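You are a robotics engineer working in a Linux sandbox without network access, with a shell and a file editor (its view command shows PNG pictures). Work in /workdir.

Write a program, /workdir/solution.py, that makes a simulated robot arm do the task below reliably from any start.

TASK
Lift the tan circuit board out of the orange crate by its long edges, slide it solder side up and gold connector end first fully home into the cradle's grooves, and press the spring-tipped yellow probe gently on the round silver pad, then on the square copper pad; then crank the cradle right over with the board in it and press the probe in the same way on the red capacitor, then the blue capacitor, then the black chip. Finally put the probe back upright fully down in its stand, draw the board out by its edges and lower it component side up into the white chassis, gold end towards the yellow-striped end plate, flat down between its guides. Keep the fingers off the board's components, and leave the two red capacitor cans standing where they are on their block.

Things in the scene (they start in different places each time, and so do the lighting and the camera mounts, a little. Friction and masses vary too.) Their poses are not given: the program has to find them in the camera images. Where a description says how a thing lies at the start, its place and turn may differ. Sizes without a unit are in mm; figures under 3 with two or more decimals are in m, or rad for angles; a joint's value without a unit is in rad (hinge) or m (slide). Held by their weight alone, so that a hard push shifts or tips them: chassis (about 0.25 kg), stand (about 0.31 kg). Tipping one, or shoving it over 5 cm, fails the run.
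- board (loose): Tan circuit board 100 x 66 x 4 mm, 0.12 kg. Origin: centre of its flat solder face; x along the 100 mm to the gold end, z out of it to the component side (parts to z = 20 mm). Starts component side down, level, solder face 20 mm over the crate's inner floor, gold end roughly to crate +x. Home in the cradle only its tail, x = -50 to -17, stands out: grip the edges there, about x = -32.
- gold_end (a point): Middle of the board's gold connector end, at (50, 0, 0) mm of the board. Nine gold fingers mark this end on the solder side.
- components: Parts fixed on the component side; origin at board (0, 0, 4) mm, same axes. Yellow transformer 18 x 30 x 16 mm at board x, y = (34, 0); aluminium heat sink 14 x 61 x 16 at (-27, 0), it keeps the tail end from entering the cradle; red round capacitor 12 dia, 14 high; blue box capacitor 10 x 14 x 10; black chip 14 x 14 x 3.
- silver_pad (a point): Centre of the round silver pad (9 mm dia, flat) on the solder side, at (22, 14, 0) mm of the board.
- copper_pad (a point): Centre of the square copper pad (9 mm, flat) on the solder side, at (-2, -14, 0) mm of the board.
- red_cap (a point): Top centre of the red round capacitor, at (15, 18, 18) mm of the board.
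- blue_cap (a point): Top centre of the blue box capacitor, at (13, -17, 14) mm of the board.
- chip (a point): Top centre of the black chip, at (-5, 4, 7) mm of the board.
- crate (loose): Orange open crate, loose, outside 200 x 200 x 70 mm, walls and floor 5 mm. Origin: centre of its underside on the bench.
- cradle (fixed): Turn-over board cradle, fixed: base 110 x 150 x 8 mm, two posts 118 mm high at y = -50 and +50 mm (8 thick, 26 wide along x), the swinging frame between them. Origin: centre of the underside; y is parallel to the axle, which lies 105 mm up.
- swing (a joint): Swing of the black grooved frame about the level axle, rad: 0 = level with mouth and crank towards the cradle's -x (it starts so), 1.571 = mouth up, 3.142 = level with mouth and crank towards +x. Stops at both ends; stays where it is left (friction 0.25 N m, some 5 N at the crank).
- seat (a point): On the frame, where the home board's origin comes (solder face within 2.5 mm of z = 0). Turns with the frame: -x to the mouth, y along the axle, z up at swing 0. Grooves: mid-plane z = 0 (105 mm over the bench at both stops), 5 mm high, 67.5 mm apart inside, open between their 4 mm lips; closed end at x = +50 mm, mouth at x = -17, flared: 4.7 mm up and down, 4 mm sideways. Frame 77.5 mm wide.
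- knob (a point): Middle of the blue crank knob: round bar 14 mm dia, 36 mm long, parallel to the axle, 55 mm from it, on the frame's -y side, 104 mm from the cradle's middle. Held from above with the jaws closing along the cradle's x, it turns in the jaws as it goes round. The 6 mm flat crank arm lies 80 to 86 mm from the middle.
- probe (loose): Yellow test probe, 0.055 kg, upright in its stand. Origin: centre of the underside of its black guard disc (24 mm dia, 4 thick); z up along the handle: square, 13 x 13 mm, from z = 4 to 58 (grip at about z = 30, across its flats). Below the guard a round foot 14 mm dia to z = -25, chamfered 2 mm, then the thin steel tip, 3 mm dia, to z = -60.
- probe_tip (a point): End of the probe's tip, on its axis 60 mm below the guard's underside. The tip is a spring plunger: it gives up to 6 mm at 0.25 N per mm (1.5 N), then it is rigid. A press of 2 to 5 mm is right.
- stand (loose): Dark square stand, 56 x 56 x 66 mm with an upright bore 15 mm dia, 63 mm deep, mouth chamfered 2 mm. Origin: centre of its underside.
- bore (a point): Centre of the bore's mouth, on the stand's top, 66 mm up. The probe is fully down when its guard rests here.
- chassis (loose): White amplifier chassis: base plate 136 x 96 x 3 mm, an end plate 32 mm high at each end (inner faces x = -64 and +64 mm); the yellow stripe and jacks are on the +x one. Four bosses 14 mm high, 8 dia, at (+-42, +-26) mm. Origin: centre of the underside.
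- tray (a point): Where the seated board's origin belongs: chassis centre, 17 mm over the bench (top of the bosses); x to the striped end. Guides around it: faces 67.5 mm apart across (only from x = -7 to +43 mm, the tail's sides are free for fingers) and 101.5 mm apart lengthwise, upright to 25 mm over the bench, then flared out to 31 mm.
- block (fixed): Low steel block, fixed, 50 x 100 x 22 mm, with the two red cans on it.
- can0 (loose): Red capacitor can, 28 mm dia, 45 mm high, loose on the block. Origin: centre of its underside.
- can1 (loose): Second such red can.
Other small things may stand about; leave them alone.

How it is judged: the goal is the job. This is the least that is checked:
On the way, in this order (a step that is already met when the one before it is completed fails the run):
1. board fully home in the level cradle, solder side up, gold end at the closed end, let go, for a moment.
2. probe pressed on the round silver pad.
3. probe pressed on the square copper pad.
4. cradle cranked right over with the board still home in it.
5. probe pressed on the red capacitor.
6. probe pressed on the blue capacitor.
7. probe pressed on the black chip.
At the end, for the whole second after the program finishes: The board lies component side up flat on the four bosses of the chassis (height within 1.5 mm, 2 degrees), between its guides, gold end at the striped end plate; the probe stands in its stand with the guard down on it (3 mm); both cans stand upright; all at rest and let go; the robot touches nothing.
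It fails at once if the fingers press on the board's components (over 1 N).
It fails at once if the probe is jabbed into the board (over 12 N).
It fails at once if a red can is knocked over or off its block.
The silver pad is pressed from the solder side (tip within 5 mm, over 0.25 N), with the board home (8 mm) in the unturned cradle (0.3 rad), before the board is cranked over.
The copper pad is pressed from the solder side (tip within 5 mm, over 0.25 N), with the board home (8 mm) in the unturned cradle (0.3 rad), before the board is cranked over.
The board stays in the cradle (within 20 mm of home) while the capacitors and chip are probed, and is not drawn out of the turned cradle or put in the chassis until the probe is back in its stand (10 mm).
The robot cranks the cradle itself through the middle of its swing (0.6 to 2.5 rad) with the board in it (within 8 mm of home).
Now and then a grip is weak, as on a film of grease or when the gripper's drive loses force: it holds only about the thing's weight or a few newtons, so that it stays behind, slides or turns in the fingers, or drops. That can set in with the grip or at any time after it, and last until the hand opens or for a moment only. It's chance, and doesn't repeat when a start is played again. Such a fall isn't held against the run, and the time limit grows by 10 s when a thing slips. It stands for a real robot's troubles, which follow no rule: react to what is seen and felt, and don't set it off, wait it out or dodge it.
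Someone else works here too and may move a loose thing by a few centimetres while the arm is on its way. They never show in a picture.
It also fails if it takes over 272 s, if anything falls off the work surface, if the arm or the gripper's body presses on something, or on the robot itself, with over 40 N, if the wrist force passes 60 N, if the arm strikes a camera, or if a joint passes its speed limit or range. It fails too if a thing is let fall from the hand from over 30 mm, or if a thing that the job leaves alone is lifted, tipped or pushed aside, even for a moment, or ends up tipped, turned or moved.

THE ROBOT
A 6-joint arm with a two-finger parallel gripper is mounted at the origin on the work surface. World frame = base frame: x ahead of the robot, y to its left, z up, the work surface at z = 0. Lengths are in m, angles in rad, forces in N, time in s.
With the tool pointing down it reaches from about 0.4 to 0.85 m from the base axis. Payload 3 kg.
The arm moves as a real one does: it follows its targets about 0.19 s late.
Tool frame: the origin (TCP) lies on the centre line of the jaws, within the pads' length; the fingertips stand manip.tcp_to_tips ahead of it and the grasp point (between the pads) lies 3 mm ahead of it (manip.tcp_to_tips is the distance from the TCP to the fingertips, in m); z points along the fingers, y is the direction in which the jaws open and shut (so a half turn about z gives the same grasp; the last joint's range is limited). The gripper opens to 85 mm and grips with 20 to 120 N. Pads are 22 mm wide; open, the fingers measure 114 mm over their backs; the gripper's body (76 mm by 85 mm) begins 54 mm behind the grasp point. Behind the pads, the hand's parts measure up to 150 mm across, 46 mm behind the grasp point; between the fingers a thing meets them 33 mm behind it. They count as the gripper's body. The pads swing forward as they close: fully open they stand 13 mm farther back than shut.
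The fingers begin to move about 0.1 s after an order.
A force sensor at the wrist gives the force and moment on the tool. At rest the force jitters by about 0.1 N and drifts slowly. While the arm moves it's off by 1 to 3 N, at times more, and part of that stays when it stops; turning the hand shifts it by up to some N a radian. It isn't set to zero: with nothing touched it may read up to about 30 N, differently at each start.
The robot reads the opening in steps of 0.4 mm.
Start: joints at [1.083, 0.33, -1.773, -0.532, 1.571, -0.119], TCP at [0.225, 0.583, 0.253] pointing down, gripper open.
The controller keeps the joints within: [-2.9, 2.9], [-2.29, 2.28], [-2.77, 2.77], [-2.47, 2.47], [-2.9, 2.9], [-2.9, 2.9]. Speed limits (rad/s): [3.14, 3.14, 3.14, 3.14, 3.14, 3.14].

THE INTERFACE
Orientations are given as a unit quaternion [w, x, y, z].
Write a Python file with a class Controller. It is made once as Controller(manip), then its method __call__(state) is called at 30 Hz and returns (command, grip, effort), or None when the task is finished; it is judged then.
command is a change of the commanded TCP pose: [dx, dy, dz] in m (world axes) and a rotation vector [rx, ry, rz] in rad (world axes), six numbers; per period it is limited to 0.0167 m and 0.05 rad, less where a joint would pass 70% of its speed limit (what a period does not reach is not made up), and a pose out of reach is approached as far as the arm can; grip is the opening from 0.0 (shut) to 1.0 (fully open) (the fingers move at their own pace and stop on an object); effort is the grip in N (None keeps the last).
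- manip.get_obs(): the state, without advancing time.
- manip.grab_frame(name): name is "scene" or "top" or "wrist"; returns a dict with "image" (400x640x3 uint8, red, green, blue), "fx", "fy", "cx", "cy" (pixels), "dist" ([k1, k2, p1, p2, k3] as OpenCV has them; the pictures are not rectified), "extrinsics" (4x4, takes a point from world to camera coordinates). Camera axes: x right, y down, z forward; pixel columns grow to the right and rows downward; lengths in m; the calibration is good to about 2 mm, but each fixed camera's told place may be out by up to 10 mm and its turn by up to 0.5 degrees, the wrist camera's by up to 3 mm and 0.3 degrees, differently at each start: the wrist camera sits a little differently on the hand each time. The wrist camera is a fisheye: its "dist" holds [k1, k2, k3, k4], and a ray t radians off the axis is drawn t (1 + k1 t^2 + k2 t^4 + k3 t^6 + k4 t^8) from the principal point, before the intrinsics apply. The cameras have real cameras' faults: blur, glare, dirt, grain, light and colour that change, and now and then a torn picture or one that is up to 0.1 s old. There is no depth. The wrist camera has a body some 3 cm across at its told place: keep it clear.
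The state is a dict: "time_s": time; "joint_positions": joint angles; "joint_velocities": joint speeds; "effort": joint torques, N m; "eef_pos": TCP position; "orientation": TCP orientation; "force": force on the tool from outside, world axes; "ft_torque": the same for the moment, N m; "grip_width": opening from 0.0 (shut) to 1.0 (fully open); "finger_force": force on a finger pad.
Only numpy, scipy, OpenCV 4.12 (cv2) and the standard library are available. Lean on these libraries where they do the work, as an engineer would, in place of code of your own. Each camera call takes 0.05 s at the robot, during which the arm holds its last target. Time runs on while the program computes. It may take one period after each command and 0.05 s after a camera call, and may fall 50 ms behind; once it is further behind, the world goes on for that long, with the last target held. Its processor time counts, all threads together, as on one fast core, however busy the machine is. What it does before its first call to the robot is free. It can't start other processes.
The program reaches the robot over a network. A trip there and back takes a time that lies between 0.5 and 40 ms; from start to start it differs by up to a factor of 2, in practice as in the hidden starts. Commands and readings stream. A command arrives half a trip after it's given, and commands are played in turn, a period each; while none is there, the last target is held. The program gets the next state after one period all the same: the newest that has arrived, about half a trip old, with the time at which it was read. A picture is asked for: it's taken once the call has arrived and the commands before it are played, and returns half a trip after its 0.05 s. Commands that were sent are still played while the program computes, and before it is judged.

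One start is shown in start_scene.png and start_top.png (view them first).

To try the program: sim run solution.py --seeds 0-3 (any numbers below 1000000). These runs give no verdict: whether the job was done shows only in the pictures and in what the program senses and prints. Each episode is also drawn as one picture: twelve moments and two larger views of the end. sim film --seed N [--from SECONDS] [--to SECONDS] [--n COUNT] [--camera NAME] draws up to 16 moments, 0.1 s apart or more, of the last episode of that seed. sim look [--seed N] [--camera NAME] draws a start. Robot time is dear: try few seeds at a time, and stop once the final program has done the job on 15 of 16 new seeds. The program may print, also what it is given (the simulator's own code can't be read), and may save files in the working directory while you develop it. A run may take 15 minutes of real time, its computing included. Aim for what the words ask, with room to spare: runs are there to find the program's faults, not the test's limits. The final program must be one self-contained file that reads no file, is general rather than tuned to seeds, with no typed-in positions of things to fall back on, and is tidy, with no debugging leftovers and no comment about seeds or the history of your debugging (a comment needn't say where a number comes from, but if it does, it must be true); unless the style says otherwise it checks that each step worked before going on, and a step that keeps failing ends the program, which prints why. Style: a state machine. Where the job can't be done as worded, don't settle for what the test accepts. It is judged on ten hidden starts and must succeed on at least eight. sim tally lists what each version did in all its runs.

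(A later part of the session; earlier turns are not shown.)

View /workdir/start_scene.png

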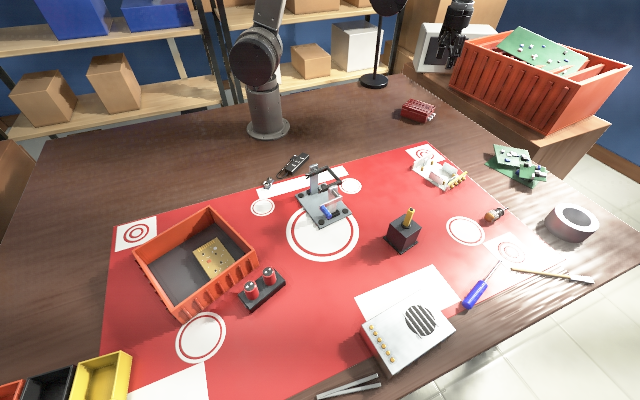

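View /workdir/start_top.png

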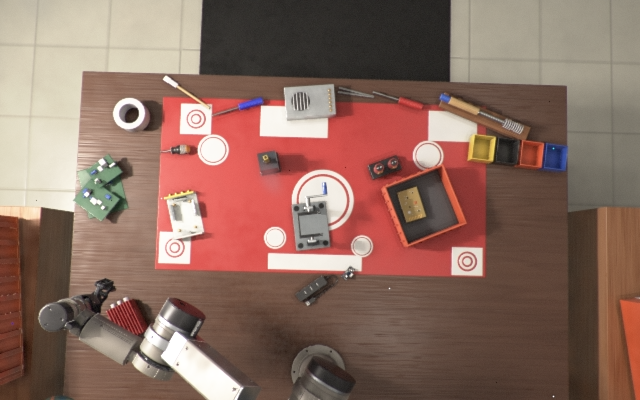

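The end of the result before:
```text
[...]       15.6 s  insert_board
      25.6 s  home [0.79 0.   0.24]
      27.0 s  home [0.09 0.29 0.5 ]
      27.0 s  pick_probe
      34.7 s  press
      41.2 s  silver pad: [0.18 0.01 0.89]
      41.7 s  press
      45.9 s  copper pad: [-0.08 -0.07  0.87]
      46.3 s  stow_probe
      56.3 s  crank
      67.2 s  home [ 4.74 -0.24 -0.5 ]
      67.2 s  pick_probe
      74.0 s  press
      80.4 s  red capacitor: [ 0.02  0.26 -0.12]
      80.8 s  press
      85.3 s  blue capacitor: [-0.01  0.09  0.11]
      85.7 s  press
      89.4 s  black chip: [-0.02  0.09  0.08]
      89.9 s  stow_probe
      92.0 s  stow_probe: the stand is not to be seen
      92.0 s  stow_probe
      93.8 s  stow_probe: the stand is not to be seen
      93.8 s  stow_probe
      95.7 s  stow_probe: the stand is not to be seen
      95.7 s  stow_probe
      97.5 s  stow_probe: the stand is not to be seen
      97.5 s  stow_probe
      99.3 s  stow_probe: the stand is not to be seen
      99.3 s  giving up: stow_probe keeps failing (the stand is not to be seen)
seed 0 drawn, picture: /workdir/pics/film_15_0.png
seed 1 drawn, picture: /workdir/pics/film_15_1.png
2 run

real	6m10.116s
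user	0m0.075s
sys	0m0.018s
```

```bash
cd /workdir; cat > fr.py <<'E'
exec(open('dv.py').read())
fr,calls,log,said=load(sys.argv[1]); sel=eval(sys.argv[2]) if len(sys.argv)>2 else range(len(fr)); k=float(sys.argv[3]) if len(sys.argv)>3 else 0.6
tile([label(cv2.resize(fr[i]['f']['image'][...,::-1],None,fx=k,fy=k,interpolation=cv2.INTER_AREA),'%d %.1f %s'%(i,fr[i]['t'],fr[i]['who'])) for i in sel],max(1,int(3.05/k)))
E
cat > calls.py <<'E'
exec(open('dv.py').read())
fr,calls,log,said=load(sys.argv[1])
for i,c in enumerate(calls):
    f=fr[c[1][-1]]; T=c[4][0]
    print(i,'%.1f'%f['t'],c[0],c[1],full(inv(f['hand'])@T) if 'held' in c[0] else full(T),'%.2f'%c[4][1],c[4][2], full(c[4][3]) if c[0]=='calibrate' else '')
E
python3 calls.py 8995240037;python3 calls.py 8995670514; python3 fr.py 8995240037; cp m.png m2.png; python3 fr.py 8995670514
```

View /workdir/m2.png

View /workdir/m.png

```text
0 9.3 calibrate [1, 2, 3] (600.6 -21.4 0.0 r [  0.     0.   102.62]) 0.91 459 (0.9 2.0 -0.3 r [ 0.18 -0.05 -0.03])
1 11.3 find_board [4] (446.2 -296.9 25.0 r [180.     0.    35.17]) 1.00 102 
2 11.3 find_board [4] (446.2 -296.8 25.0 r [180.     0.    35.21]) 0.99 129 
3 16.2 find_board [5] (446.9 -296.4 25.0 r [180.     0.    35.12]) 0.62 79 
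4 16.2 find_board [5] (446.9 -296.4 25.0 r [180.     0.    35.17]) 0.50 82 
5 17.7 find_board [6] (446.3 -297.2 25.0 r [180.     0.    35.25]) 0.74 75 
6 17.7 find_board [6] (446.3 -297.1 25.0 r [180.     0.    35.28]) 0.68 89 
7 19.4 find_board [7] (446.9 -296.3 25.0 r [180.     0.    35.16]) 0.76 97 
8 19.4 find_board [7] (447.0 -296.3 25.0 r [180.     0.    35.19]) 0.63 104 
9 22.5 held_board [8] (33.3 0.7 3.1 r [ 0.09 -0.77 -0.75]) 0.55 90 
10 23.3 held_board [9] (33.5 0.5 3.0 r [-0.09 -2.58 -0.46]) 0.54 89 
11 28.3 held_board [10] (32.0 0.7 9.7 r [-0.15 -7.23 -0.21]) 0.93 150 
12 34.6 check_home [11] (605.4 -37.7 106.5 r [180.     0.   102.48]) 0.05 3 
13 36.7 find_stand [12] (618.5 -315.5 0.0 r [ 0.    0.   -4.19]) 0.88 64 
14 36.7 find_probe [12] (618.3 -314.7 66.0 r [0.   0.   0.58]) 0.88 51 
15 36.7 find_probe [12] (618.3 -314.8 66.0 r [0.   0.   2.29]) 0.86 49 
16 36.7 find_probe [12] (618.4 -315.0 66.0 r [ 0.    0.   58.24]) 0.53 30 
17 38.0 find_stand [13] (618.9 -316.4 0.0 r [ 0.   0.  85.9]) 0.83 60 
18 38.0 find_probe [13] (618.5 -315.0 66.0 r [ 0.    0.   88.92]) 0.80 52 
19 38.0 find_probe [13] (618.6 -314.9 66.0 r [ 0.    0.   92.77]) 0.78 49 
20 38.0 find_probe [13] (618.5 -314.8 66.0 r [  0.     0.   141.51]) 0.56 36 
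21 56.1 find_stand [20] (616.2 -316.2 0.0 r [ 0.    0.   -4.42]) 0.91 51 
22 56.9 find_stand [21] (616.4 -316.1 0.0 r [ 0.    0.   -4.48]) 0.94 60 
23 62.0 find_stand [23] (617.6 -317.8 0.0 r [ 0.    0.   -4.38]) 0.83 60 
24 62.0 find_probe [23] (617.4 -316.1 66.0 r [0.   0.   1.92]) 0.87 58 
25 62.0 find_probe [23] (617.4 -316.1 66.0 r [0.   0.   3.59]) 0.85 57 
26 62.0 find_probe [23] (617.2 -316.2 66.0 r [ 0.   0.  63.2]) 0.60 40 
27 70.9 check_home [26] (597.0 -7.8 102.5 r [ -0.     0.   -77.53]) 0.20 33 
28 72.9 find_stand [27] (617.0 -317.4 0.0 r [ 0.    0.   -4.27]) 0.97 68 
29 72.9 find_probe [27] (617.2 -316.4 66.0 r [0.   0.   2.54]) 0.88 51 
30 72.9 find_probe [27] (617.2 -316.4 66.0 r [0.   0.   5.61]) 0.84 49 
31 72.9 find_probe [27] (617.3 -316.3 66.0 r [ 0.    0.   54.62]) 0.62 36 
32 73.9 find_stand [28] (616.8 -317.1 0.0 r [ 0.    0.   85.75]) 0.94 67 
33 73.9 find_probe [28] (617.0 -315.9 66.0 r [ 0.    0.   91.21]) 0.91 58 
34 73.9 find_probe [28] (617.1 -315.9 66.0 r [ 0.    0.   92.05]) 0.91 58 
35 73.9 find_probe [28] (617.6 -315.9 66.0 r [  0.     0.   153.36]) 0.55 36 
36 97.1 find_stand [37] (614.3 -315.8 0.0 r [ 0.    0.   -4.23]) 0.92 58 
37 99.3 find_stand [38] (614.3 -315.8 0.0 r [ 0.    0.   -4.33]) 0.91 60 
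38 106.7 find_stand [40] (614.6 -316.4 0.0 r [ 0.    0.   85.66]) 0.93 67 
39 106.7 find_probe [40] (614.6 -315.5 66.0 r [ 0.    0.   89.94]) 0.90 61 
40 106.7 find_probe [40] (614.6 -315.5 66.0 r [ 0.    0.   90.97]) 0.93 62 
41 106.7 find_probe [40] (615.3 -315.6 66.0 r [  0.    0.  155.8]) 0.67 44 
42 108.9 check_home [41] (597.6 -8.1 102.5 r [ -0.     0.   -77.58]) 0.12 20 
43 110.9 held_board [42] (31.0 -0.7 14.7 r [179.78   1.21  -0.29]) 0.19 50 
44 111.6 held_board [43] (33.6 2.1 9.3 r [179.89   2.34  -0.41]) 0.15 38 
0 8.9 calibrate [1, 2, 3] (567.2 66.8 0.0 r [ 0.   0.  84.3]) 0.90 427 (-1.8 1.8 -0.6 r [ 0.25 -0.02  0.  ])
1 10.7 find_board [4] (552.3 343.5 25.0 r [180.     0.   117.42]) 1.00 106 
2 10.7 find_board [4] (552.3 343.5 25.0 r [180.    0.  -62.6]) 0.99 132 
3 12.3 find_board [5] (551.9 343.4 25.0 r [180.     0.   117.39]) 1.00 128 
4 12.3 find_board [5] (551.9 343.4 25.0 r [180.     0.   -62.63]) 0.99 162 
5 14.6 held_board [6] (33.2 0.2 5.0 r [0.06 0.01 0.28]) 0.99 163 
6 15.6 held_board [7] (33.2 0.3 5.2 r [ 0.08 -0.19  0.27]) 0.99 163 
7 21.1 held_board [8] (33.2 0.3 5.8 r [-0.24 -0.18  0.31]) 0.99 165 
8 27.0 check_home [9] (565.8 50.0 106.5 r [180.     0.    84.19]) 0.97 58 
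9 29.0 find_stand [10] (687.6 178.8 0.0 r [ 0.    0.   75.66]) 0.93 67 
10 29.0 find_probe [10] (687.3 179.0 66.0 r [ 0.    0.   66.57]) 0.72 44 
11 29.0 find_probe [10] (687.3 179.0 66.0 r [ 0.    0.   86.33]) 0.57 34 
12 29.0 find_probe [10] (687.3 179.0 66.0 r [  0.     0.   152.17]) 0.78 47 
13 30.2 find_stand [11] (687.9 178.9 0.0 r [ 0.    0.   75.81]) 0.87 61 
14 30.2 find_probe [11] (687.5 179.2 66.0 r [ 0.    0.   59.44]) 0.73 48 
15 30.2 find_probe [11] (686.8 179.4 66.0 r [  0.     0.   124.08]) 0.65 43 
16 30.2 find_probe [11] (687.1 179.2 66.0 r [  0.     0.   134.27]) 0.68 47 
17 48.5 find_stand [18] (685.7 177.0 0.0 r [ 0.   0.  75.8]) 0.88 56 
18 51.0 find_stand [19] (685.7 177.3 0.0 r [ 0.    0.   75.86]) 0.87 59 
19 56.3 find_stand [21] (686.7 176.9 0.0 r [ 0.    0.   76.08]) 0.87 61 
20 56.3 find_probe [21] (686.6 177.5 66.0 r [ 0.    0.   73.39]) 0.76 50 
21 56.3 find_probe [21] (685.9 177.4 66.0 r [  0.     0.   105.31]) 0.66 45 
22 56.3 find_probe [21] (686.2 177.2 66.0 r [  0.     0.   153.46]) 0.70 47 
23 67.2 check_home [24] (568.2 79.0 102.5 r [  0.     0.   -96.85]) 0.18 29 
24 68.7 find_stand [25] (684.6 175.8 0.0 r [ 0.   0.  75.6]) 0.69 48 
25 68.7 find_probe [25] (686.5 176.9 66.0 r [ 0.    0.   69.99]) 0.74 43 
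26 68.7 find_probe [25] (686.4 177.1 66.0 r [ 0.    0.   87.74]) 0.55 32 
27 68.7 find_probe [25] (686.5 177.0 66.0 r [  0.    0.  130.5]) 0.49 28 
28 69.9 find_stand [26] (684.5 175.7 0.0 r [ 0.    0.   75.54]) 0.81 61 
29 69.9 find_probe [26] (686.4 177.3 66.0 r [ 0.    0.   65.77]) 0.64 41 
30 69.9 find_probe [26] (686.1 177.4 66.0 r [ 0.    0.   85.94]) 0.52 33 
31 69.9 find_probe [26] (686.5 177.4 66.0 r [  0.     0.   121.69]) 0.49 32 
32 92.0 find_stand [35] (678.7 168.6 0.0 r [ 0.    0.   -0.16]) 0.32 22 
33 93.8 find_stand [36] (678.4 168.7 0.0 r [ 0.    0.   -0.92]) 0.32 22 
34 95.7 find_stand [37] (678.6 168.6 0.0 r [ 0.    0.   -0.81]) 0.30 21 
35 97.5 find_stand [38] (678.0 168.7 0.0 r [ 0.   0.  -0.2]) 0.28 19 
36 99.3 find_stand [39] (678.5 168.6 0.0 r [ 0.    0.   -1.13]) 0.32 22
```

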